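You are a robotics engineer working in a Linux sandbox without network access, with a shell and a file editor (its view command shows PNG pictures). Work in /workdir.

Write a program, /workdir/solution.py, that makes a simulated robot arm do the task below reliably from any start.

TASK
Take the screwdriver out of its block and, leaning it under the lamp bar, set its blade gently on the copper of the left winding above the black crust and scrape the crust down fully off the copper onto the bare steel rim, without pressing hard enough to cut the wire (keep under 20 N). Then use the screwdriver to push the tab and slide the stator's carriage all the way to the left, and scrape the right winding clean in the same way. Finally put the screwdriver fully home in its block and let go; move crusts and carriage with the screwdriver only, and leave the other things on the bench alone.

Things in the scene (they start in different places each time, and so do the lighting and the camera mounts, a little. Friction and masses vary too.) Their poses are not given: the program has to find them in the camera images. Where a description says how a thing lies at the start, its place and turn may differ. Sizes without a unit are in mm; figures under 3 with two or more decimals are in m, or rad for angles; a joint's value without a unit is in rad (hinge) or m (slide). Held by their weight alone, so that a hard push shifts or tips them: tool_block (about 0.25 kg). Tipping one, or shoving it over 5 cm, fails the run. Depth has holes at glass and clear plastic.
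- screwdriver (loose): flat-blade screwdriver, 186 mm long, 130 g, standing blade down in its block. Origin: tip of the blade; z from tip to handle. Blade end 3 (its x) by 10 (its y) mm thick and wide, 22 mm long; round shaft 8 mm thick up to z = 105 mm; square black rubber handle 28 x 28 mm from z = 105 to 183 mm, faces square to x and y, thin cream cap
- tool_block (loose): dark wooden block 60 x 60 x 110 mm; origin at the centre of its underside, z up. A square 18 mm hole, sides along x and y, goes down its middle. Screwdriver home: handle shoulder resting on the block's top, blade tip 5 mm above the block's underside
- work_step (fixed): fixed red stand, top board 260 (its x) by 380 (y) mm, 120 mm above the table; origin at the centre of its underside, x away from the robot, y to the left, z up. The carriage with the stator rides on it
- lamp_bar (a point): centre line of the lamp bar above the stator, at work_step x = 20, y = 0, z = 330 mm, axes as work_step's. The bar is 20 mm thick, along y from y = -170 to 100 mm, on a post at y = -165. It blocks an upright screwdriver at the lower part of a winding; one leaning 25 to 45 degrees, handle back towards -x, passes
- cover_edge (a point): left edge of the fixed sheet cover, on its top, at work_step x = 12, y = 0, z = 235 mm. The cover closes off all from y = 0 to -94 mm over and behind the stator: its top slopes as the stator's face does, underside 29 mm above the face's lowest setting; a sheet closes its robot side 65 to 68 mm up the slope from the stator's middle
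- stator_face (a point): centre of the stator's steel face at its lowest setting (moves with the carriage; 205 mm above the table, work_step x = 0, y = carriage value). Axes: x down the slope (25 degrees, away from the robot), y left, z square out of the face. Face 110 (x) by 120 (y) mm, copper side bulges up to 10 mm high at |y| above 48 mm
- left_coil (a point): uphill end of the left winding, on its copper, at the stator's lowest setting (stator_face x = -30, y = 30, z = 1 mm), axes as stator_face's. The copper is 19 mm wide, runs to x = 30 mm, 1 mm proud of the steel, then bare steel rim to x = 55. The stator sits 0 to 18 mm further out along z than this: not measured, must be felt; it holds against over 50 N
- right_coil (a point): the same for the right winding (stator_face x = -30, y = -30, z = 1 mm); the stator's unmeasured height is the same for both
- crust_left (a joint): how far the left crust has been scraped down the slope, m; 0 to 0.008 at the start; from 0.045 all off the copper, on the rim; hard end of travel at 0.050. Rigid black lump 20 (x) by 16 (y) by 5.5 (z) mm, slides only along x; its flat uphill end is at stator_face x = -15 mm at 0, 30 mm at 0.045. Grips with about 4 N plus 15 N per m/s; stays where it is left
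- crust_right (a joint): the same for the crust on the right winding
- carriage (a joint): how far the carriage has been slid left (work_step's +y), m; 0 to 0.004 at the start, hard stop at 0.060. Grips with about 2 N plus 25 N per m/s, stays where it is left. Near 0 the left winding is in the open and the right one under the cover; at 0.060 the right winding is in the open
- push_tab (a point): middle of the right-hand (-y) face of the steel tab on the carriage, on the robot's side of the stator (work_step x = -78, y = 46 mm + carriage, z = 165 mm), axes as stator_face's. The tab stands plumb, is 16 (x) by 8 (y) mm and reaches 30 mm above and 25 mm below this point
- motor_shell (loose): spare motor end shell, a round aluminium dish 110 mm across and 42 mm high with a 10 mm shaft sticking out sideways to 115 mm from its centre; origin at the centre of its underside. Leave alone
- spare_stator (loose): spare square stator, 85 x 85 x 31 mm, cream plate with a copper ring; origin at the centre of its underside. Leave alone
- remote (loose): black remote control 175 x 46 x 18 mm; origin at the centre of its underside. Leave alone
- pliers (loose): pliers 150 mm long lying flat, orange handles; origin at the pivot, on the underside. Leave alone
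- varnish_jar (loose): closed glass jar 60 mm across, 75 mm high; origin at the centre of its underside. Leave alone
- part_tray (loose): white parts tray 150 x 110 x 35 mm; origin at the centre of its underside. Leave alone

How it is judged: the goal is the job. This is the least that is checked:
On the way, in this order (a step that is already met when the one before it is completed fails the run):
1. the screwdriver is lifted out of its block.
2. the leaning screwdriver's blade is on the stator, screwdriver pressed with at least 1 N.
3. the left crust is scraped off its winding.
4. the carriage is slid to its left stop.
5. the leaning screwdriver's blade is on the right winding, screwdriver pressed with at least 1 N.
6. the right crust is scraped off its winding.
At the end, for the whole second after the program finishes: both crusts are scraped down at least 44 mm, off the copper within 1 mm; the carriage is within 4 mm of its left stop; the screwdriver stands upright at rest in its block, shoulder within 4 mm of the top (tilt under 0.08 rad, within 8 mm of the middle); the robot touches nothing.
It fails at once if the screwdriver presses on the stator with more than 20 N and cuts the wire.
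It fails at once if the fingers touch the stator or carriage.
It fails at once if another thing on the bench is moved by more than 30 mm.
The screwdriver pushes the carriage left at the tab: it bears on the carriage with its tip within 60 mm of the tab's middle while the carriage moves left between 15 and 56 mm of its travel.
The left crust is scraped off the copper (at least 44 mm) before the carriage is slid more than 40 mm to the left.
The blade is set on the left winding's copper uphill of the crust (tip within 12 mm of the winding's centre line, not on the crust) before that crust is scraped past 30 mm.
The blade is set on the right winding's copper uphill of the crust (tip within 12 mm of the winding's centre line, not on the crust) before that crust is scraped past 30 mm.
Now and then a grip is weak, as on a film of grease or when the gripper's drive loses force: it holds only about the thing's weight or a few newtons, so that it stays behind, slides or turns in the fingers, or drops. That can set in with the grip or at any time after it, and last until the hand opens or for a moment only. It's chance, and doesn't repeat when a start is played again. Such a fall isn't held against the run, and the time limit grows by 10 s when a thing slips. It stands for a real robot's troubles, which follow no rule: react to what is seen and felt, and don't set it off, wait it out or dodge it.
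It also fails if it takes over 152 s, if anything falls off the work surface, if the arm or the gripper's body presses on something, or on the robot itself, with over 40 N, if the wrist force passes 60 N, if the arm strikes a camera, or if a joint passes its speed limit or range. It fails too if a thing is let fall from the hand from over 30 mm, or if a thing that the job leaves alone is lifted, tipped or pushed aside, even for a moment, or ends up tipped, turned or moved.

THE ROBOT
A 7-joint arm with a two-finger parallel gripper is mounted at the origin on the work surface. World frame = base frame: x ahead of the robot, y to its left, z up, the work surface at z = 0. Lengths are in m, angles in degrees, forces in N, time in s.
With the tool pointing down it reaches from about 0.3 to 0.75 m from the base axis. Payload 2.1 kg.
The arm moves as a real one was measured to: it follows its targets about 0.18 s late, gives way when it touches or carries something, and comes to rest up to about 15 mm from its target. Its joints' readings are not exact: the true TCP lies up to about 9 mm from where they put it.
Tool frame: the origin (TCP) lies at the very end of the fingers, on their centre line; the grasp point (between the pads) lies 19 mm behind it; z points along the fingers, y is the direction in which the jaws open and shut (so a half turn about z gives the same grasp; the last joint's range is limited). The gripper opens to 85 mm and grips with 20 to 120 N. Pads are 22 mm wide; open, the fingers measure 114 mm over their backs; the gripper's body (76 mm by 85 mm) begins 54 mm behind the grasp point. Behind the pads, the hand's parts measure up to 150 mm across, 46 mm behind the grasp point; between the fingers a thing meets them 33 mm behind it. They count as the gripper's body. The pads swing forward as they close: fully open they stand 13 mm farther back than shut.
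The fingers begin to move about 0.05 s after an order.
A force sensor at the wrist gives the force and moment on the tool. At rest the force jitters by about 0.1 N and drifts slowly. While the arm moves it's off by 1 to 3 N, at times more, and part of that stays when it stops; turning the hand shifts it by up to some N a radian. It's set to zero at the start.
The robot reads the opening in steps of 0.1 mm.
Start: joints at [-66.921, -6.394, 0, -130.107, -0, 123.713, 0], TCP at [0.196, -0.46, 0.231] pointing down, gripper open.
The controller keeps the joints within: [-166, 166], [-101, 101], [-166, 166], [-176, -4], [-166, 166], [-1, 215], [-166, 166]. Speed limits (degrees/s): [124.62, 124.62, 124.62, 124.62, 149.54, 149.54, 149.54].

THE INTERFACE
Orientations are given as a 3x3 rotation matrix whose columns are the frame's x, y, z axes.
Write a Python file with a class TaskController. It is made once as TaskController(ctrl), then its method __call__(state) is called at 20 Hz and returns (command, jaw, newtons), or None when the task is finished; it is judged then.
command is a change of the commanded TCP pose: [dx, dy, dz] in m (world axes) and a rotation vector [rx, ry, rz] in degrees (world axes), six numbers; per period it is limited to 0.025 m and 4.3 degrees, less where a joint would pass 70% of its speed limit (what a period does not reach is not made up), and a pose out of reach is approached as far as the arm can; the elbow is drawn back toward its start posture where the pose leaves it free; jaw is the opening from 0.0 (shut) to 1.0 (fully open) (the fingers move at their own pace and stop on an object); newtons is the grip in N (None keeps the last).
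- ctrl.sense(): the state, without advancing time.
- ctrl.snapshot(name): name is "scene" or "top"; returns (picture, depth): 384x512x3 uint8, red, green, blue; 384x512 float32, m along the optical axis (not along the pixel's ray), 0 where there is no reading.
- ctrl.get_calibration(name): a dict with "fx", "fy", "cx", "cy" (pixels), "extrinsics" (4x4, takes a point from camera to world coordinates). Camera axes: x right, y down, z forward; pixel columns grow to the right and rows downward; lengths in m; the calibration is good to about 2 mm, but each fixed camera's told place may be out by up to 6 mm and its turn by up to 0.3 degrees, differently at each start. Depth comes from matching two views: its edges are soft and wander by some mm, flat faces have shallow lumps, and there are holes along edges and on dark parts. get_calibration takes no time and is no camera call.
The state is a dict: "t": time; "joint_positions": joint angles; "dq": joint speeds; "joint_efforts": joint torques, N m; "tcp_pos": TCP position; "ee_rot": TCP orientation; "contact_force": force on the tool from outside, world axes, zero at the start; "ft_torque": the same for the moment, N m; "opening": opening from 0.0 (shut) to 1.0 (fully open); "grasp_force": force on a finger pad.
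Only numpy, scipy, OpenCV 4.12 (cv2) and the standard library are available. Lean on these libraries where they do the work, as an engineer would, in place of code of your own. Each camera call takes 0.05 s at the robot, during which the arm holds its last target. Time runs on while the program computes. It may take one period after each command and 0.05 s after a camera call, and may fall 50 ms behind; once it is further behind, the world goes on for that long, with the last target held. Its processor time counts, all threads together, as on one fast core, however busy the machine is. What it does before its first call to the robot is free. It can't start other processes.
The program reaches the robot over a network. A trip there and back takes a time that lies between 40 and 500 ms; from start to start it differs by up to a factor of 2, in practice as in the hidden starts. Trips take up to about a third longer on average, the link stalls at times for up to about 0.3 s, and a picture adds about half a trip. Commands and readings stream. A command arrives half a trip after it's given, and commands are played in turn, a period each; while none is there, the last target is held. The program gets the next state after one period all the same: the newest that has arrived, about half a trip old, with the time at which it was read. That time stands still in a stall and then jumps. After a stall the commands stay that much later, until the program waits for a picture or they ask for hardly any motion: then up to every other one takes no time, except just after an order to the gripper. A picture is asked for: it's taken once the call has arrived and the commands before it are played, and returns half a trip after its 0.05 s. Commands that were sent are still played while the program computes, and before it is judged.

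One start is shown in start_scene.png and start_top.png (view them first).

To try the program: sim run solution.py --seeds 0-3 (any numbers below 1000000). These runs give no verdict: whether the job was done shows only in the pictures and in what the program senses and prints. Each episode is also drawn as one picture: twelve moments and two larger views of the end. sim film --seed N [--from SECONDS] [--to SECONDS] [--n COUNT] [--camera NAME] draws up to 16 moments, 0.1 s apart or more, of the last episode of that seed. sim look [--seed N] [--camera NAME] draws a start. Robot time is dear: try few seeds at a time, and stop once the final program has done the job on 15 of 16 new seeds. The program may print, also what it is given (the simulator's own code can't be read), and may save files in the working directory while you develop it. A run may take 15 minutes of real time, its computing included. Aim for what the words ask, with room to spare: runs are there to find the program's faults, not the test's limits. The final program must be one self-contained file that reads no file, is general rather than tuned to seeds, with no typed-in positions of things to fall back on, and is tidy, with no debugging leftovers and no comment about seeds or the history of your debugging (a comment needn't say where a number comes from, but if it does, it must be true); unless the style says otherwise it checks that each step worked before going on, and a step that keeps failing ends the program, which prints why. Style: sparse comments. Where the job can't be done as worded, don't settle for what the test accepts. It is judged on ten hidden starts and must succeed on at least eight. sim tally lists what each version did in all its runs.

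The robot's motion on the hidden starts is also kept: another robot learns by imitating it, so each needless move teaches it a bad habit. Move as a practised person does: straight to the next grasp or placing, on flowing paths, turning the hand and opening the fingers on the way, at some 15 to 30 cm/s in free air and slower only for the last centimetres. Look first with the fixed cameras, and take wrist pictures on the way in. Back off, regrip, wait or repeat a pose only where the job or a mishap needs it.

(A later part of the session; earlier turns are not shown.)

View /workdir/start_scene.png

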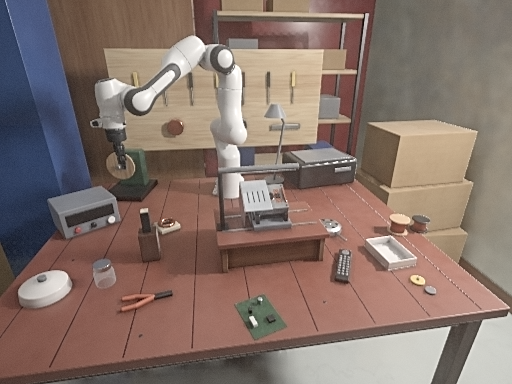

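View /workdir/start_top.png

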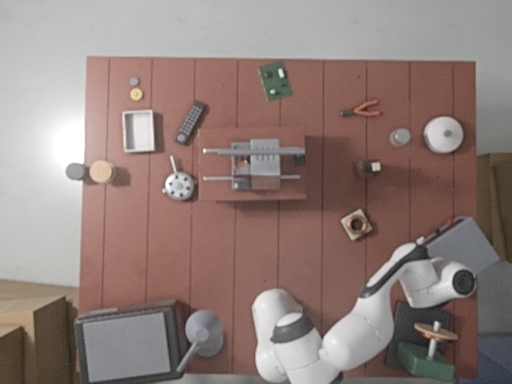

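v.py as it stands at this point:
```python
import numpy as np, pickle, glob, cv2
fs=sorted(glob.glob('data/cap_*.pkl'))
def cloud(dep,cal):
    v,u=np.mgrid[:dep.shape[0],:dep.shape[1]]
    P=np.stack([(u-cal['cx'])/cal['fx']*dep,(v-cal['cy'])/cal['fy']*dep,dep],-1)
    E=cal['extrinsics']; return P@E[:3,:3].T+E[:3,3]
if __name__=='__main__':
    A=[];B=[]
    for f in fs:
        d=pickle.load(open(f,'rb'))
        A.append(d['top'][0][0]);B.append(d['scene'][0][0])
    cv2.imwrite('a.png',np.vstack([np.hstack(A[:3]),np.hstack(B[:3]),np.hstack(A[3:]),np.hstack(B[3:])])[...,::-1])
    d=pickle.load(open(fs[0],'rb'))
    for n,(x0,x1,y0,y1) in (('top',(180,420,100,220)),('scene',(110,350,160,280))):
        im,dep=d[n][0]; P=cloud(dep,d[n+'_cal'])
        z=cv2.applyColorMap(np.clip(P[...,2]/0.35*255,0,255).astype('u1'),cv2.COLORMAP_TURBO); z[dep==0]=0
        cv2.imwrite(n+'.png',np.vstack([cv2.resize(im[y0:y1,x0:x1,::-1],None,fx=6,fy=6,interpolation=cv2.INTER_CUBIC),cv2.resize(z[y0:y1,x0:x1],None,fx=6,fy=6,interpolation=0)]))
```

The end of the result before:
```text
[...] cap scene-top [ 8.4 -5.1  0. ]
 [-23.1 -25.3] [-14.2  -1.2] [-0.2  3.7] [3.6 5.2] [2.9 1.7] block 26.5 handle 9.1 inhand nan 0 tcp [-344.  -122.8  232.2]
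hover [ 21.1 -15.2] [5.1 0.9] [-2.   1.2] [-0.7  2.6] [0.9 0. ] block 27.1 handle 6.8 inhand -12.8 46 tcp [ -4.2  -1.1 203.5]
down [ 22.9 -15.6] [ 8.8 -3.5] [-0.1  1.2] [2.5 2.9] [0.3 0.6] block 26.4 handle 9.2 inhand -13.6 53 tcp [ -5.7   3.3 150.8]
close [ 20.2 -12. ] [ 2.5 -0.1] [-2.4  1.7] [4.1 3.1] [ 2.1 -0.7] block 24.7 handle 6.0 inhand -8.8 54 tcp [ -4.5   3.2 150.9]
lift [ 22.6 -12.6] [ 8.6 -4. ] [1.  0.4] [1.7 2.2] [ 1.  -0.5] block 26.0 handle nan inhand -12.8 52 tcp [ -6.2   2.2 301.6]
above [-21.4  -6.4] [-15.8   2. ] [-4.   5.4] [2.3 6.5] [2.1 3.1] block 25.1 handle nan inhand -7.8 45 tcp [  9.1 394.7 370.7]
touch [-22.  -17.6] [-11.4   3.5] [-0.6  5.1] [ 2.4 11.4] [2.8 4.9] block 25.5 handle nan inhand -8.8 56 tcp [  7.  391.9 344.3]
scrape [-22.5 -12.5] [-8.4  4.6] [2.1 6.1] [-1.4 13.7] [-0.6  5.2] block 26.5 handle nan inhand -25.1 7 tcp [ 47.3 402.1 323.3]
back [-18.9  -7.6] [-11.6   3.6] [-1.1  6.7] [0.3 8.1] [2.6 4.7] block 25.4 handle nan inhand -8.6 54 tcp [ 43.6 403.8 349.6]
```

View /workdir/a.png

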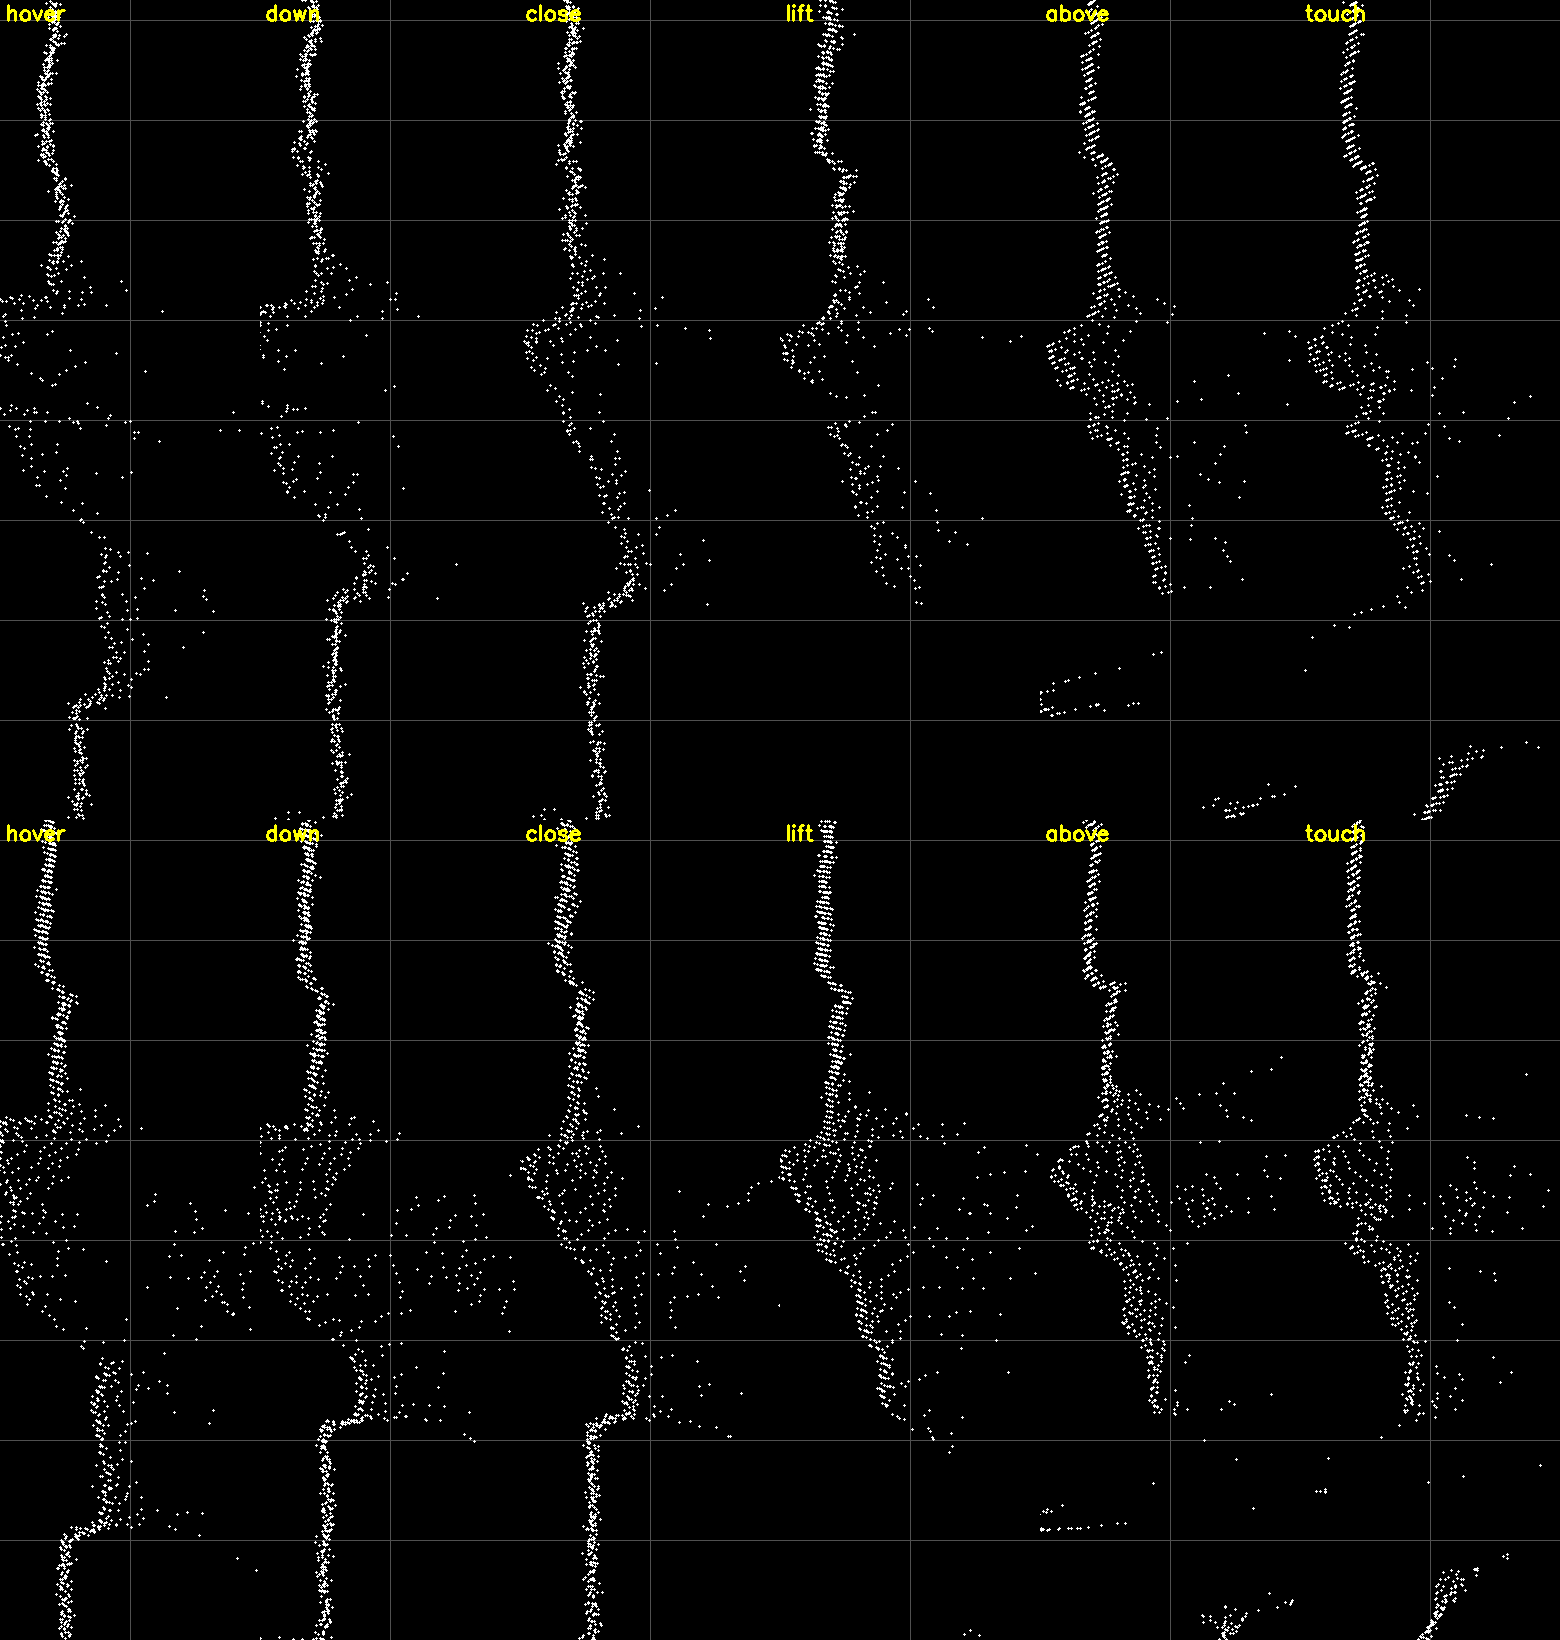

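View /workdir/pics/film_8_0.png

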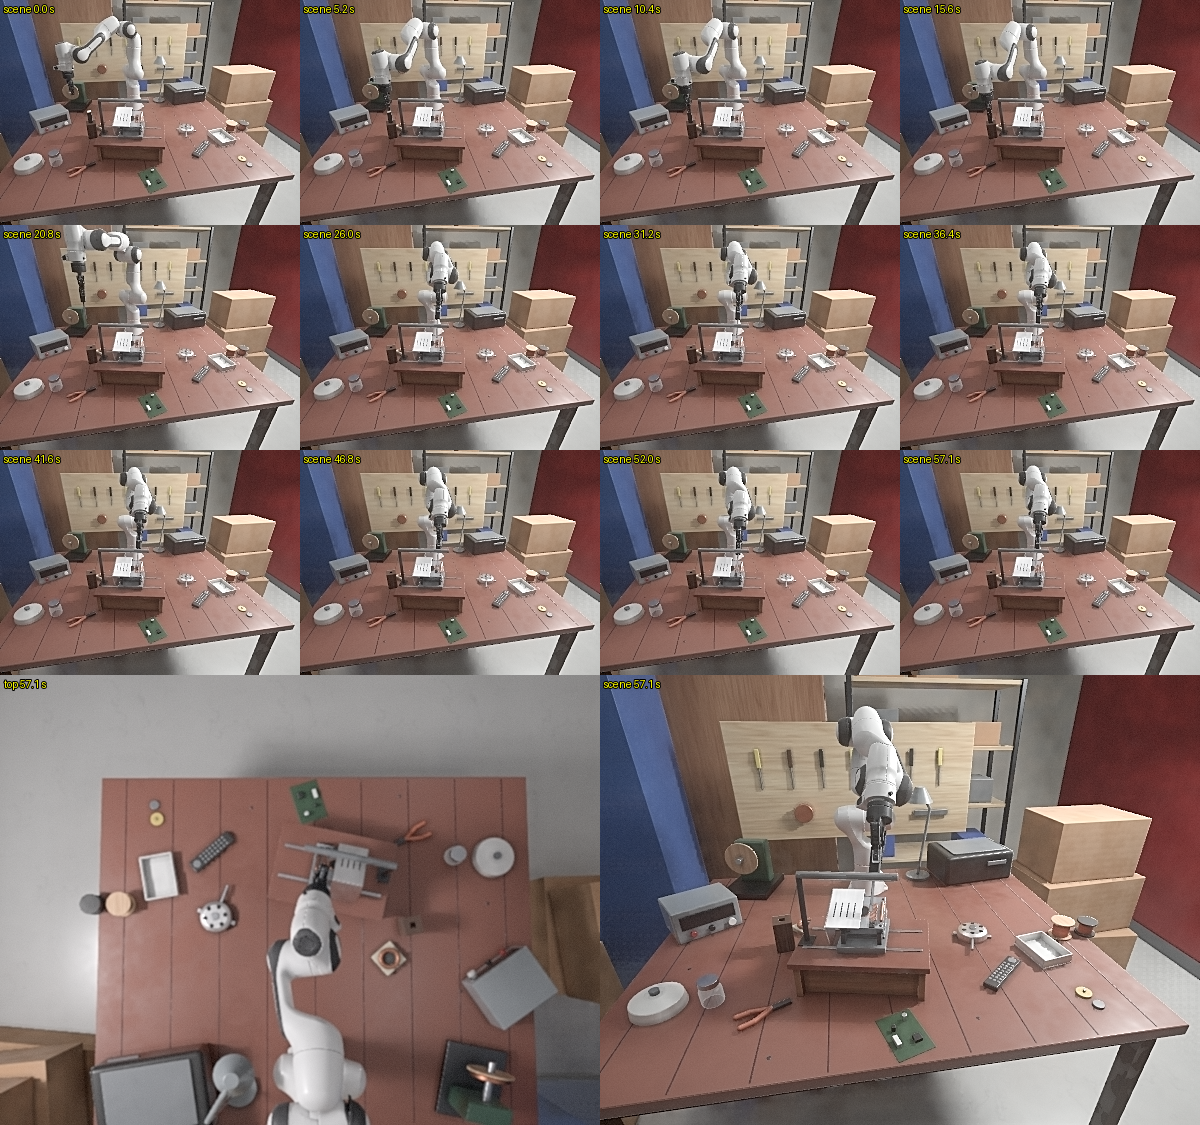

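```bash
cd /workdir; cat > solution.py <<'E'
"""Scrape both stator windings with the screwdriver, then put it back in its block.

Places are kept as the scene camera sees them. The hand and the held screwdriver are measured
in the same camera, so that its mounting error and the joints' errors cancel.
"""
from collections import deque

import cv2
import numpy as np
from scipy import interpolate, ndimage, optimize
from scipy.spatial.transform import Rotation


def rot(axis, degrees):
    return Rotation.from_euler(axis, degrees, degrees=True).as_matrix()


DT = 0.05
UP = np.array([0.0, 0.0, 1.0])
HAND_DOWN = np.array([[0.0, -1, 0], [-1, 0, 0], [0, 0, -1]])  # jaws shut along x
PAD_BACK = 0.019
JAW_SPAN = 0.085
JAW_OPEN = 0.75
EMPTY = np.array([0.0, PAD_BACK, 0.0])
GRIP_N, FIRM_GRIP_N = 90.0, 120.0

TOOL_LENGTH, SHOULDER, HANDLE_HALF = 0.186, 0.105, 0.014
BLOCK_TOP, HOME_TIP = 0.110, 0.005
GRASP_HEIGHT = 0.146

SLOPE = rot("y", 25)
FACE = np.array([0.0, 0.0, 0.205])
COVER_TOP = 0.032
WINDING_Y, COPPER_END = 0.030, 0.030
CRUST_STOP = 0.035
TRAVEL = 0.060
TAB = np.array([-0.076, 0.046, 0.166])
BLADE_HALF = 0.005
SCRAPE_LEAN, PUSH_LEAN = 34.0, 15.0
PRESS_N = 3.5
STROKE_STIFFNESS = 1200.0  # N/m, of the arm along the slope


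class Failed(Exception):
    pass


class Dropped(Exception):
    pass


class Frame:
    def __init__(self, origin, axes):
        self.origin, self.axes = np.asarray(origin, float), axes

    @classmethod
    def flat(cls, x, y, yaw):
        return cls([x, y, 0], rot("z", yaw))

    def world(self, points):
        return np.asarray(points) @ self.axes.T + self.origin

    def local(self, points):
        return (np.asarray(points) - self.origin) @ self.axes


class Camera:
    def __init__(self, calibration, depth):
        self.focal = np.array([calibration["fx"], calibration["fy"]])
        self.centre = np.array([calibration["cx"], calibration["cy"]])
        pose = np.array(calibration["extrinsics"], float)
        self.frame = Frame(pose[:3, 3], pose[:3, :3])
        self.depth_error = 0.0
        self.level(depth)

    def level(self, depth):
        """Correct the told tilt and height so that the table lies at z = 0."""
        pts = self.cloud(depth)[::2, ::2].reshape(-1, 3)
        pts = pts[np.all(abs(pts - [0.5, 0, 0]) < [0.4, 0.6, 0.03], axis=1)]
        for _ in range(4):
            terms = np.c_[pts[:, :2], np.ones(len(pts))]
            plane = np.linalg.lstsq(terms, pts[:, 2], rcond=None)[0]
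            miss = pts[:, 2] - terms @ plane
            pts = pts[abs(miss) < 2.5 * miss.std()]
        turn = Rotation.from_rotvec([-plane[1], plane[0], 0]).as_matrix()
        turned = Frame(self.frame.origin, turn @ self.frame.axes)
        height = turned.world(self.frame.local(pts))[:, 2].mean()
        self.frame = Frame(turned.origin - height * UP, turned.axes)

    def cloud(self, depth):
        v, u = np.indices(depth.shape)
        d = np.where(depth > 0, depth - self.depth_error, np.nan)[..., None]
        return self.frame.world(np.dstack([(np.dstack([u, v]) - self.centre) / self.focal * d, d]))

    def project(self, points):
        local = self.frame.local(points)
        return local[..., :2] / local[..., 2:] * self.focal + self.centre

    def sample(self, image, points):
        """Image values at a 2-D array of world points."""
        return cv2.remap(image, self.project(points).astype(np.float32), None, cv2.INTER_LINEAR)

    def ray(self, point):
        ray = point - self.frame.origin
        return ray / np.linalg.norm(ray)


def smooth(picture):
    return cv2.GaussianBlur(picture.astype(np.float32), (0, 0), 0.6)


def search(score, centre, spans, steps, rounds=4):
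    """Coarse-to-fine grid search; score rates all rows of a grid at once."""
    centre, spans, steps = (np.array(v, float) for v in (centre, spans, steps))
    for _ in range(rounds):
        axes = [c + np.arange(-s, s + d / 2, d) for c, s, d in zip(centre, spans, steps)]
        candidates = grid(*axes)
        values = score(candidates)
        centre, spans, steps = candidates[values.argmax()], np.minimum(spans, steps), steps / 2
    return centre, values.max()


def grid(*axes):
    return np.stack(np.meshgrid(*axes, indexing="ij"), -1).reshape(-1, len(axes))


def outline(x0, x1, y0, y1, z, margin):
    """Matching points just inside and just outside a rectangle."""
    xs, ys = np.linspace(x0, x1, 10)[1:-1], np.linspace(y0, y1, 10)[1:-1]
    return [np.vstack([grid([x0 - m, x1 + m], ys, [z]), grid(xs, [y0 - m, y1 + m], [z])])
            for m in (-margin, margin)]


def edge_contrast(camera, grey, edges, poses):
    turns = rot("z", poses[:, 2:]).transpose(0, 2, 1)
    inner, outer = (camera.sample(grey, e @ turns + (poses * [1, 1, 0])[:, None]) for e in edges)
    return inner - outer


def find_board(cloud):
    mask = np.all(abs(cloud - [0.6, 0, 0.12]) < [0.35, 0.45, 0.025], axis=-1)
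    labels, _ = ndimage.label(ndimage.binary_opening(ndimage.binary_closing(mask), iterations=2))
    sizes = np.bincount(labels.ravel())[1:]
    if not len(sizes) or sizes.max() < 1500:
        raise Failed("the stand is not in view")
    points = cloud[mask & np.isin(labels, 1 + np.flatnonzero(sizes > 600))]
    (x, y), _, angle = cv2.minAreaRect(points[:, :2].astype(np.float32))
    edges = outline(-0.13, 0.13, -0.19, 0.19, 0.12, 0.008)
    raised = smooth(np.nan_to_num(np.clip(cloud[..., 2] / 0.12, 0, 1), nan=0.5))
    return search(lambda poses: edge_contrast(find_board.cam, raised, edges, poses).mean(1),
                  [x, y, (angle + 45) % 90 - 45], [0.04, 0.04, 10], [0.008, 0.008, 2])[0]


def find_block(cloud, stand):
    """Rough place of the block with the screwdriver standing in it."""
    off_stand = np.any(abs(stand.local(cloud)[..., :2]) > [0.14, 0.20], axis=-1)
    mask = off_stand & (cloud[..., 2] > 0.085) & (cloud[..., 0] > 0.15)
    mask &= np.hypot(cloud[..., 0], cloud[..., 1]) < 0.85
    labels, count = ndimage.label(ndimage.binary_closing(mask))
    for label in range(1, count + 1):
        points = cloud[mask & (labels == label)]
        if len(points) > 80 and np.ptp(points[:, :2], axis=0).max() < 0.13:
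            top = np.percentile(points[:, 2], 97)
            if 0.13 < top < 0.22:
                yield np.median(points[points[:, 2] > top - 0.03, :2], axis=0)


def fit_cap(camera, picture, guess, span, turn):
    grey = picture[..., 1:].mean(-1)
    edges = outline(-HANDLE_HALF, HANDLE_HALF, -HANDLE_HALF, HANDLE_HALF, 0.190, 0.004)
    return search(lambda poses: edge_contrast(camera, grey, edges, poses).mean(1),
                  guess, [span, span, turn], [0.003, 0.003, 10])


def fit_cover(camera, picture, guess):
    grey = picture[..., 1:].mean(-1)
    edges = [e @ SLOPE.T + FACE for e in outline(-0.068, 0.068, -0.094, 0, COVER_TOP, 0.003)]
    return search(lambda poses: np.sqrt(abs(edge_contrast(camera, grey, edges, poses))).mean(1),
                  guess, [0.024, 0.021, 1], [0.003, 0.003, 0.5])[0]


def height_over_face(points, y, half_width):
    patch = np.all(abs(points - [0, y, 0.015]) < [0.04, half_width, 0.04], axis=-1)
    if patch.sum() < 20:
        raise Failed("the stator is not in view")
    return np.median(points[patch][:, 2])


def fit_carriage(camera, picture, face):
    """Carriage travel, from the copper strips with grey steel on both sides."""
    redness = (picture[..., 0] - picture[..., 2]) / (picture[..., 0] + 30)
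    strip = grid(np.linspace(-0.025, 0.025, 11), [-0.013, -0.006, 0, 0.006, 0.013], [0.001])
    weights = np.tile([-2.5, 1, 1, 1, -2.5], 11)

    def score(travel):
        total = 0
        for y in (travel + WINDING_Y, travel - WINDING_Y):
            values = camera.sample(redness, face.world(strip + y[:, None] * [0, 1, 0]))
            total = total + (values @ weights) * (y[:, 0] > 0.018)
        return total

    return float(np.clip(search(score, [0.03], [0.034], [0.002])[0][0], 0, TRAVEL))


def fit_crust(camera, picture, face, y):
    """Face x of the uphill end of the crust on the winding at y."""
    red = np.ascontiguousarray(picture[..., 0])
    along = [-0.009, -0.006, -0.003, 0.003, 0.006, 0.009, 0.012, 0.015]
    patch = grid(along, [y - 0.003, y, y + 0.003], [0.005])
    weights = np.where(patch[:, 0] < 0, 5, -3)
    return search(lambda x: camera.sample(red, face.world(patch + x[:, None] * [1, 0, 0])) @ weights,
                  [0.010], [0.028], [0.002])[0][0]


def fit_wrist(cloud, hand):
    """Shift, square to the fingers, from the wrist as the joints put it to the wrist as seen."""
    points = hand.local(cloud.reshape(-1, 3))
    points = points[np.hypot(points[:, 0], points[:, 1]) < 0.062]
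    lower, upper = abs(points[:, 2] + 0.150) < 0.018, abs(points[:, 2] + 0.210) < 0.018
    radius = np.where(lower, 0.038, 0.044)[lower | upper]
    ring = points[lower | upper, :2]
    if len(ring) < 60:
        return np.zeros(3)
    fit = optimize.least_squares(lambda c: np.linalg.norm(ring - c, axis=1) - radius, [0, 0],
                                 loss="cauchy", f_scale=0.003)
    return hand.axes[:, :2] @ fit.x


def fit_grip(camera, picture, background, hand, guess, max_turn):
    """The screwdriver's grip, from its shaft and the outline of its black handle."""
    change = np.minimum(np.linalg.norm(picture - background, axis=-1), 40)
    dark = -np.log(picture.max(-1) + 20)
    view = camera.ray(hand.origin) @ hand.axes
    width = HANDLE_HALF * (1 + abs(view[0] / view[1]))
    end = SHOULDER - HANDLE_HALF * abs(view[2] / view[1])
    along = np.linspace(0.003, 0.098, 20)
    shaft = [grid([x], [0], -along) for x in (-0.007, -0.002, 0.002, 0.007)]
    handle = [np.vstack([grid([-width - m, width + m], [0], -np.linspace(0.110, 0.130, 4)),
                         grid([-0.012, -0.010, -0.008, 0.008, 0.010, 0.012], [0], [m - end])])
              for m in (-0.003, 0.003)]

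    def score(grips):
        turns = rot("y", grips[:, 2:]).transpose(0, 2, 1)
        tips = grips[:, :1] * [1, 0, 0] + grips[:, 1:2] * turns[:, 2] - PAD_BACK * UP

        def place(points):
            return hand.world(points @ turns + tips[:, None])

        lines = [place(points) for points in shaft]
        a, b, c, d = (camera.sample(picture, line) for line in lines)
        ridge = np.minimum(np.linalg.norm(a - b, axis=-1), np.linalg.norm(c - d, axis=-1))
        new = camera.sample(change, (lines[1] + lines[2]) / 2) / 40
        inner, outer = (camera.sample(dark, place(points)) for points in handle)
        return (new * np.sqrt(ridge / 60)).mean(1) + np.tanh(inner - outer).mean(1) * 1.5

    return search(score, [guess[0], 0.170, guess[2]], [0.012, 0.028, max_turn], [0.003, 0.004, 2])


class Arm:
    """Moves the tip: the screwdriver's when it is held, else the TCP.

    A grip is (shift across the pads, length from the grasp point to the tip, turn about the
    jaws' axis). Moves are generators that yield once a period.
    """

    def __init__(self, state):
        self.state = state
        self.target = self.sent = Frame(state["tcp_pos"], np.array(state["ee_rot"]))
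        self.grip = EMPTY
        self.offset = np.zeros(3)
        self.trim = np.zeros(3)
        self.free = np.eye(3)
        self.lag = 14
        self.history = deque(maxlen=40)
        self.forces = deque(maxlen=3)
        self.stale = 0
        self.jaw, self.newtons = 1.0, GRIP_N

    def read(self, state):
        self.stale = self.stale + 1 if state["t"] == self.state["t"] else 0
        self.state = state
        self.forces.append(state["contact_force"])

    @property
    def force(self):
        return np.mean(self.forces, axis=0)

    @property
    def gap(self):
        return self.state["opening"] * JAW_SPAN

    @property
    def hand(self):
        return Frame(self.state["tcp_pos"] + self.offset, self.state["ee_rot"])

    @property
    def in_hand(self):
        turn = rot("y", self.grip[2])
        return Frame([self.grip[0], 0, -PAD_BACK] + self.grip[1] * turn[:, 2], turn)

    @property
    def tip(self):
        return self.hand.world(self.in_hand.origin)

    @property
    def goal(self):
        tool = self.in_hand
        return Frame(self.target.world(tool.origin) + self.offset, self.target.axes @ tool.axes)

    def aim(self, tip, axes):
        tool = self.in_hand
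        hand_axes = axes @ tool.axes.T
        self.target = Frame(tip - self.offset - hand_axes @ tool.origin, hand_axes)

    def nudge(self, velocity):
        if self.stale < 2:
            self.target = Frame(self.target.origin + velocity * DT, self.target.axes)

    def pending(self):
        """Motion that has been ordered but cannot show in the readings yet."""
        return self.target.origin - self.history[-self.lag][0].origin

    def update_trim(self):
        """Cancel sag and joint friction in the free directions, allowing for the link's delay."""
        if len(self.history) < self.lag + 6:
            return
        tool = self.in_hand.origin
        past = [self.history[-k] for k in range(self.lag - 3, self.lag + 6)]
        misses = np.array([target.world(tool) for target, _ in past]) + self.offset - self.tip
        if np.linalg.norm(misses[0] - misses[-1]) < 0.04:
            k = np.linalg.norm(misses, axis=1).argmin()
            wanted = np.clip(past[k][1] + misses[k], -0.025, 0.025)
            self.trim = self.trim + 0.08 * self.free @ (wanted - self.trim)

    def command(self):
        self.update_trim()
        self.history.append((self.target, self.trim))
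        last, self.sent = self.sent, Frame(self.target.origin + self.trim, self.target.axes)
        turn = Rotation.from_matrix(self.sent.axes @ last.axes.T).as_rotvec(degrees=True)
        return np.r_[self.sent.origin - last.origin, turn], self.jaw, self.newtons

    def wait(self, seconds):
        for _ in range(round(seconds / DT)):
            yield

    def move(self, *waypoints, speed=0.25):
        """One flowing move to the last (tip, axes) waypoint, rounding the others."""
        start = self.goal
        knots = np.array([np.r_[p, Rotation.from_matrix(axes @ start.axes.T).as_rotvec()]
                          for p, axes in ((start.origin, start.axes),) + waypoints])
        degree = min(2, len(waypoints))
        spacing = np.pad(np.linspace(0, 1, len(knots) - degree + 1), degree, mode="edge")
        path = interpolate.BSpline(spacing, knots, degree)(np.linspace(0, 1, 200))
        steps = np.diff(path, axis=0)
        times = np.hypot(np.linalg.norm(steps[:, :3], axis=1) / speed,
                         np.linalg.norm(steps[:, 3:], axis=1) / np.radians(55))
        times = np.r_[0, np.cumsum(times + 1e-9)]
        pace = np.convolve(np.ones(int(times[-1] / DT) + 1), np.hanning(14)[1:-1])
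        for pose in interpolate.make_interp_spline(times, path, 1)(np.cumsum(pace) / pace.sum() * times[-1]):
            self.aim(pose[:3], Rotation.from_rotvec(pose[3:]).as_matrix() @ start.axes)
            yield


class TaskController:
    def __init__(self, ctrl):
        cv2.setNumThreads(1)
        self.ctrl = ctrl
        self.arm = None
        self.holding = False
        self.script = self.run()

    def __call__(self, state):
        self.arm = self.arm or Arm(state)
        self.arm.read(state)
        try:
            if self.holding and self.arm.gap < 0.018:
                self.holding = False
                self.script.throw(Dropped())
            else:
                next(self.script)
        except StopIteration:
            return None
        except Failed as reason:
            print(f"Stopped: {reason}.")
            return None
        return self.arm.command()

    def run(self):
        self.survey()
        self.jobs = ["left crust", "carriage", "right crust"]
        for _ in range(5):
            try:
                yield from self.take()
                yield from self.work()
                yield from self.put_back()
            except Dropped:
                print("The screwdriver slipped out of the fingers.")
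                yield from self.recover()
                continue
            if not self.jobs:
                print("Done: both windings are clean and the screwdriver is home.")
                return
        raise Failed("the grip keeps slipping")

    def snapshot(self, name):
        picture, depth = self.ctrl.snapshot(name)
        self.arm.read(self.ctrl.sense())
        return smooth(picture), depth

    def survey(self):
        top_picture, top_depth = self.snapshot("top")
        before = self.arm.state["t"]
        self.background, depth = self.snapshot("scene")
        trip = (self.arm.state["t"] - before - 0.05) / 1.5
        self.arm.lag = int(np.clip((trip + 0.3) / DT, 6, 20))
        self.top = Camera(self.ctrl.get_calibration("top"), top_depth)
        self.scene = Camera(self.ctrl.get_calibration("scene"), depth)

        cloud = self.top.cloud(top_depth)
        board = find_board(self.top, cloud)
        stand = fit_cover(self.scene, self.background, board)
        self.stand = Frame.flat(*stand)
        lowest = Frame(self.stand.world(FACE), self.stand.axes @ SLOPE)
        points = lowest.local(self.scene.cloud(depth))
        cover_error = height_over_face(points, -0.047, 0.03) - COVER_TOP
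        self.scene.depth_error = cover_error / (self.scene.ray(lowest.origin) @ lowest.axes[:, 2])
        rise = height_over_face(points, WINDING_Y, 0.014) - cover_error - 0.0025
        self.face = Frame(lowest.world(np.clip(rise, 0, 0.018) * UP), lowest.axes)
        self.carriage = fit_carriage(self.scene, self.background, self.face)

        caps = [fit_cap(self.top, top_picture, [x, y, 0], 0.021, 40) for x, y in find_block(cloud, Frame.flat(*board))]
        cap, contrast = max(caps, key=lambda fit: fit[1], default=(None, 0))
        if contrast < 25:
            raise Failed("the screwdriver is not in view")
        cap = cap + (stand - board) * [1, 1, 0]
        seen, contrast = fit_cap(self.scene, self.background, cap, 0.009, 0)
        self.block = Frame.flat(*(seen if contrast > 50 else cap))
        self.upright = self.block.axes @ HAND_DOWN
        self.block_offset = None

    def leaning(self, degrees):
        return self.stand.axes @ rot("y", -degrees) @ HAND_DOWN

    def over_block(self, height):
        return self.block.world(height * UP), self.upright

    def over_winding(self):
        return self.face.world([-0.024, WINDING_Y, 0.028]), self.leaning(SCRAPE_LEAN)

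    def corridor(self):
        """Waypoints from the block to the stator, on the robot's side of the lamp and cover."""
        x, y, _ = self.stand.local(self.block.origin)
        way = [(self.stand.world([-0.10, WINDING_Y, 0.30]), self.leaning(26))]
        if x > -0.12:
            way.insert(0, (self.stand.world([-0.12, 0.75 * y, 0.27]), self.leaning(8)))
        return [self.over_block(0.24)] + way

    def take(self):
        arm = self.arm
        arm.jaw, arm.newtons, arm.grip = JAW_OPEN, GRIP_N, EMPTY
        if self.block_offset is None:
            yield from self.reach_block()
        yield from arm.move(self.over_block(GRASP_HEIGHT + 0.04), self.over_block(GRASP_HEIGHT), speed=0.08)
        for _ in range(30):
            if np.linalg.norm(arm.tip - arm.goal.origin) < 0.004:
                break
            yield
        yield from self.close()
        hand = arm.hand
        axis = -UP @ hand.axes
        tip = hand.local(self.block.world(HOME_TIP * UP)) + PAD_BACK * UP
        length = tip[2] / axis[2]
        arm.grip = np.array([tip[0] - length * axis[0], length, np.degrees(np.arcsin(axis[0]))])
        self.first_grip = arm.grip
        self.grip_error = None

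    def reach_block(self):
        arm = self.arm
        start, end = arm.goal.origin, self.over_block(0.28)[0]
        way = []
        if self.stand.local(start)[1] * self.stand.local(end)[1] < 0:
            way = [(self.stand.world([-0.17, y, 0.32]), self.upright) for y in (-0.2, 0.2)]
        yield from arm.move(*way, self.over_block(0.28), self.over_block(0.21), speed=0.3)
        yield from arm.wait(0.25)
        _, depth = self.snapshot("scene")
        arm.offset = self.block_offset = fit_wrist(self.scene.cloud(depth), arm.hand)

    def close(self):
        arm = self.arm
        arm.jaw = 0.0
        gaps = deque(maxlen=5)
        for _ in range(60):
            yield
            if not arm.stale:
                gaps.append(arm.gap)
            if len(gaps) == gaps.maxlen and arm.gap < 0.045 and np.ptp(gaps) < 0.0008:
                self.holding = True
                return
        raise Failed("the fingers do not close on the handle")

    def inspect(self, max_turn=6):
        """From over the winding, measure the grip and keep the picture. True if the grip slipped."""
        arm = self.arm
        yield from arm.wait(0.3)
        self.picture, depth = self.snapshot("scene")
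        if self.grip_error is None:
            arm.offset = arm.offset + fit_wrist(self.scene.cloud(depth), arm.hand)
        arm.grip, quality = fit_grip(self.scene, self.picture, self.background, arm.hand, arm.grip, max_turn)
        if self.grip_error is None:
            self.grip_error = np.clip(arm.grip - self.first_grip, [-0.01, -0.006, -2], [0.01, 0.006, 2])
        _, slide, turn = arm.grip - self.grip_error - self.first_grip
        return slide > 0.008 or abs(turn) > 5

    def work(self):
        """Do the jobs that are left; return early when the screwdriver needs a fresh grip."""
        arm = self.arm
        yield from arm.move(self.over_block(0.05), *self.corridor(), self.over_winding())
        slipped = yield from self.inspect()
        misses = 0
        while self.jobs and not slipped:
            job = self.jobs[0]
            if job == "carriage":
                felt = yield from self.push_tab()
                slipped = yield from self.inspect(6 if felt else 30)
                self.carriage = fit_carriage(self.scene, self.picture, self.face)
                done = self.carriage > TRAVEL - (0.004 if felt else 0.0015)
            else:
                y = self.carriage + (WINDING_Y if job == "left crust" else -WINDING_Y)
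                felt = yield from self.scrape(y)
                slipped = yield from self.inspect(6 if felt else 30)
                done = fit_crust(self.scene, self.picture, self.face, y) > COPPER_END + (0 if felt else 0.003)
            if done:
                self.jobs.pop(0)
                misses = 0
            else:
                misses += 1
                print(f"The {job} is not at its stop yet.")
                if misses == 3:
                    raise Failed(f"the {job} does not reach its stop")

    def scrape(self, y):
        """Set the blade on the copper and push the crust down. True if its stop was felt."""
        arm, face = self.arm, self.face
        down, across, normal = face.axes.T
        lean = self.leaning(SCRAPE_LEAN)
        crust = max(fit_crust(self.scene, self.picture, face, y), -0.015)
        x = max((crust - COPPER_END) / 2, crust - 0.014)
        rest = arm.force

        while (arm.force - rest) @ normal < 1.3 or face.local(arm.tip)[2] > 0.016:
            at = face.local(arm.goal.origin)
            if at[2] < -0.03 or np.linalg.norm(arm.force - rest) > 6:
                break
            if at[2] < 0.008:
                arm.free = np.outer(across, across)
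            sink = np.interp(at[2], [0.006, 0.016], [0.009, 0.02])
            arm.nudge(face.axes @ [4 * (x - at[0]), 4 * (y - at[1]), -sink])
            yield
        arm.free = np.outer(across, across)
        yield from arm.wait(0.2)

        drags, felt = [], False
        for step in range(300):
            at, force = face.local(arm.tip), (arm.force - rest) @ face.axes
            drag, ahead = -force[0], arm.pending() @ face.axes
            if crust + 0.008 < at[0] < 0.026:
                drags.append(drag)
            if drag > (np.clip(np.median(drags) + 2.5, 7, 10) if drags else 9):
                felt = at[0] > CRUST_STOP - 0.008
                break
            if at[0] > CRUST_STOP + 0.012 or abs(at[1] - y) > 0.012 or force[2] > 11:
                break
            # Keep so little motion on the way that a sudden stop could not overload the wire.
            room = (15 - drag) / STROKE_STIFFNESS - ahead[0]
            speed = np.clip(room / 0.1, 0, 0.02 if at[0] + ahead[0] < COPPER_END else 0.007)
            ease = np.clip(0.0012 * (force[2] - PRESS_N), -0.004, 0.006) if step > arm.lag else 0
            arm.nudge(speed * down + ease * normal)
            yield

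        back = face.world([face.local(arm.tip)[0] - 0.008, y, 0.022])
        yield from arm.move((back, lean), self.over_winding(), speed=0.12)
        arm.free = np.eye(3)
        return felt

    def push_tab(self):
        """Slide the carriage left by its tab. True if its stop was felt."""
        arm, stand = self.arm, self.stand
        left = stand.axes[:, 1]
        lean = self.leaning(PUSH_LEAN)
        start = TAB[1] + self.carriage - BLADE_HALF - 0.013
        end = TAB[1] + TRAVEL - BLADE_HALF
        yield from arm.move((stand.world([-0.095, start, 0.30]), self.leaning(20)),
                            (stand.world([-0.085, start, 0.21]), lean),
                            (stand.world([TAB[0], start, TAB[2]]), lean), speed=0.16)
        yield from arm.wait(0.3)
        rest = arm.force
        arm.free = np.eye(3) - np.outer(left, left)
        drags, felt = [], False
        for _ in range(240):
            y, drag = stand.local(arm.tip)[1], (rest - arm.force) @ left
            if start + 0.02 < y < end - 0.008:
                drags.append(drag)
            if drag > (np.clip(np.median(drags) + 1.8, 3.5, 8) if len(drags) > 5 else 6.5):
                felt = abs(y - end) < 0.008
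                break
            if y > end + 0.012:
                break
            arm.nudge(left * (0.035 if y + arm.pending() @ left < end - 0.002 else 0.012))
            yield
        y = stand.local(arm.tip)[1] - 0.014
        yield from arm.move((stand.world([-0.08, y, TAB[2] + 0.005]), lean),
                            (stand.world([-0.095, y - 0.02, 0.32]), self.leaning(20)),
                            self.over_winding(), speed=0.16)
        arm.free = np.eye(3)
        return felt

    def put_back(self):
        arm = self.arm
        arm.grip, arm.offset = arm.grip - self.grip_error, self.block_offset
        yield from arm.move(*self.corridor()[::-1], self.over_block(BLOCK_TOP + 0.025))
        yield from self.insert()
        yield from self.release()

    def insert(self):
        arm = self.arm
        for dx, dy in [(0, 0), (1, 0), (-1, 0), (0, 1), (0, -1), (1, 1), (-1, 1), (-1, -1), (1, -1)]:
            if dx or dy:
                above = self.block.world([0.006 * dx, 0.006 * dy, BLOCK_TOP + 0.018])
                yield from arm.move((np.r_[arm.goal.origin[:2], above[2]], self.upright), (above, self.upright), speed=0.1)
                arm.free = np.eye(3)
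            yield from arm.wait(0.3)
            forces = []
            while arm.goal.origin[2] > HOME_TIP - 0.025:
                z = arm.goal.origin[2]
                if arm.tip[2] > BLOCK_TOP + 0.008 or not forces:
                    forces.append(arm.force[2])
                elif z < BLOCK_TOP and arm.force[2] - np.median(forces[-12:]) > 3.5:
                    break
                if z < BLOCK_TOP + 0.005:
                    arm.free = np.diag([1.0, 1.0, 0.0])
                arm.nudge(-UP * np.interp(z, [0.008, 0.03, 0.06, 0.075], [0.01, 0.07, 0.07, 0.022]))
                yield
            if arm.tip[2] < HOME_TIP + 0.02:
                return
            print("The blade missed the hole.")
        raise Failed("the screwdriver does not go into its block")

    def release(self):
        arm = self.arm
        self.holding = False
        arm.jaw = JAW_OPEN
        yield from arm.move((np.r_[arm.goal.origin[:2], arm.tip[2]], self.upright))
        for _ in range(40):
            if arm.gap > 0.04:
                break
            yield
        arm.grip, arm.free = EMPTY, np.eye(3)
        if not self.jobs:
            yield from arm.move(self.over_block(0.26))
            yield from arm.wait(0.2)
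            picture, _ = self.snapshot("scene")

    def recover(self):
        yield from self.arm.wait(1)
        self.snapshot("scene")
        self.snapshot("top")
        raise Failed("dropped")
E
sed -i 's/def find_board(cloud)/def find_board(camera, cloud)/; s/find_board.cam/camera/' solution.py
cat > hook.py <<'E'

import pickle as _pk
_T=TaskController
_ev=[]
def _wrap(n):
    f=globals()[n]
    def g(*a,**k):
        r=f(*a,**k)
        t=_me[0].arm.state['t']
        if n=='fit_grip': s='%s q=%.2f'%((r[0]*[1000,1000,1]).round(1),r[1]); _ev.append((n,len(_me[0].pics)-1,(a[3].origin,a[3].axes),a[4],r))
        elif n=='fit_cap': s='%s q=%.0f'%((r[0]*[1000,1000,1]).round(1),r[1])
        else: s=str(np.round(np.array(r)*1000,1))
        _txt.append('%.1f %s %s'%(t,n[4:],s));return r
    globals()[n]=g
_me=[None];_txt=[]
for _n in('fit_grip','fit_cap','fit_crust','fit_carriage','fit_wrist'):_wrap(_n)
class TaskController(_T):
    def __init__(s,c):
        super().__init__(c);s.log=[];s.pics=[];_me[0]=s
        class P:
            sense=c.sense;get_calibration=c.get_calibration
            def snapshot(_,n):
                r=c.snapshot(n);s.pics.append((n,r[0],r[1],c.sense()));return r
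        p=P();p.sense=c.sense;p.get_calibration=c.get_calibration;s.ctrl=p
    def dump(s):
        _pk.dump(dict(log=s.log,pics=s.pics,ev=_ev,txt=_txt,lag=s.arm.lag,cal={n:s.ctrl.get_calibration(n) for n in('top','scene')},**{k:(getattr(s,k).origin,getattr(s,k).axes) for k in('stand','face','block')}),open('/workdir/data/r_%s.pkl'%s.id,'wb'))
    def __call__(s,st):
        r=super().__call__(st);a=s.arm
        if not s.log:
            s.id='%d_%d'%(s.stand.origin[0]*1000,abs(s.block.origin[1])*1000);print('id',s.id,'lag',a.lag,'stand',s.stand.origin.round(3),'block',s.block.origin.round(3))
        g=s.script;tag=[]
        while g is not None and hasattr(g,'gi_code'):
            tag.append(g.gi_code.co_name);last=g;g=g.gi_yieldfrom
        s.log.append(dict(st=st,tag='/'.join(tag[1:]),line=last.gi_frame.f_lineno if last.gi_frame else 0,tip=a.tip,goal=a.goal.origin,trim=a.trim,hold=s.holding,N=a.newtons,axes=a.target.axes))
        if r is None or (len(s.pics)!=getattr(s,'np',0)):s.np=len(s.pics);s.dump()
        return r
E
cat > go.sh <<'E'
cat solution.py hook.py > dev.py; sim run dev.py --seeds $1 | grep -v 'drawn, pic\|printed:' | sed 's/(forces.*limit)//'; ls -t pics | head -1
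E
cat > an.py <<'E'
import sys,pickle,glob,os,itertools
from solution import *
np.set_printoptions(precision=1,suppress=True,linewidth=220)
def files(a): return sorted(glob.glob('data/r_*'),key=os.path.getmtime)[-int(a):] if '_' not in a else ['data/r_%s.pkl'%a]
def row(d,l):
    F=Frame(*d['face' if any(k in l['tag'] for k in('scrape','inspect')) else 'stand' if 'push' in l['tag'] else 'block']);st=l['st']
    return '%5.1f %-26s goal%s tip%s trim%s F%s gap %.1f %dN rot%s'%(st['t'],l['tag'][-26:],F.local(l['goal'])*1e3,F.local(l['tip'])*1e3,l['trim']@F.axes*1e3,st['contact_force']@F.axes,st['opening']*85,st['grasp_force'],Rotation.from_matrix(st['ee_rot']@l['axes'].T).as_rotvec(degrees=True))
if __name__=='__main__':
  for f in files(sys.argv[1]):
    d=pickle.load(open(f,'rb'));print('==',f);print(' | '.join(d['txt']))
    if len(sys.argv)>3:
        for l in d['log'][::int(sys.argv[4])]:
            if float(sys.argv[2])<l['st']['t']<float(sys.argv[3]):print(row(d,l))
        continue
    w=[(l['st']['t'],l['st']['grasp_force']) for l in d['log'] if l['hold'] and l['st']['grasp_force']<.85*l['N']]
    if w:print('WEAK',np.array(w[0]),np.array(w[-1]),len(w),min(x[1] for x in w))
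    for k,g in itertools.groupby(d['log'],lambda l:(l['tag'],l['line'])):
        g=list(g)
        if len(sys.argv)>2 or not k[0].endswith(('move','wait')):print(row(d,g[-1]))
E
cat > vg.py <<'E'
from an import *
T=[]
for f in files(sys.argv[1]):
    d=pickle.load(open(f,'rb'));C=Camera(d['cal']['scene'],d['pics'][1][2])
    for n,i,h,g0,(g,q) in d['ev']:
        H=Frame(*h);im=d['pics'][i][1];u,v=C.project(H.world([0,0,.1])).round().astype(int)
        t=cv2.resize(im[v-42:v+42,u-24:u+36,::-1],None,fx=4,fy=4,interpolation=cv2.INTER_CUBIC)
        R=rot('y',g[2]);tip=np.array([g[0],0,-.019])+g[1]*R[:,2]
        for p in([0,0,0],[.014,0,-.105],[-.014,0,-.105]):
            cv2.circle(t,tuple(((C.project(H.world(tip+R@p))-[u-24,v-42]+.5)*4).astype(int)),2,(0,255,0),-1)
        cv2.putText(t,'%s %.2f'%(f[7:-4],q),(5,330),0,.5,(0,255,255),1);T.append(t)
while len(T)%8:T.append(T[0]*0)
cv2.imwrite('a.png',np.vstack([np.hstack(T[i:i+8]) for i in range(0,len(T),8)]))
E
python3 - <<'E'
import pickle,glob,time
from solution import *
for f in sorted(glob.glob('data/cap_*')):
    d=pickle.load(open(f,'rb'))
    class C:
        def snapshot(s,n):return d[n][0]
        def sense(s):return d['st']
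        def get_calibration(s,n):return d[n+'_cal']
    T=TaskController(C());T.arm=Arm(d['st']);t=time.time();T.survey()
    print(round(time.time()-t,2),T.stand.origin.round(4),T.block.origin.round(4),T.face.origin[2].round(4),round(T.carriage,4),fit_crust(T.scene,T.background,T.face,.03+T.carriage).round(4),T.scene.depth_error.round(4))
E
```

```text
Traceback (most recent call last):
  File "<stdin>", line 2, in <module>
  File "/workdir/solution.py", line 140
    def cameraera, cloud):
                        ^
SyntaxError: unmatched ')'
```

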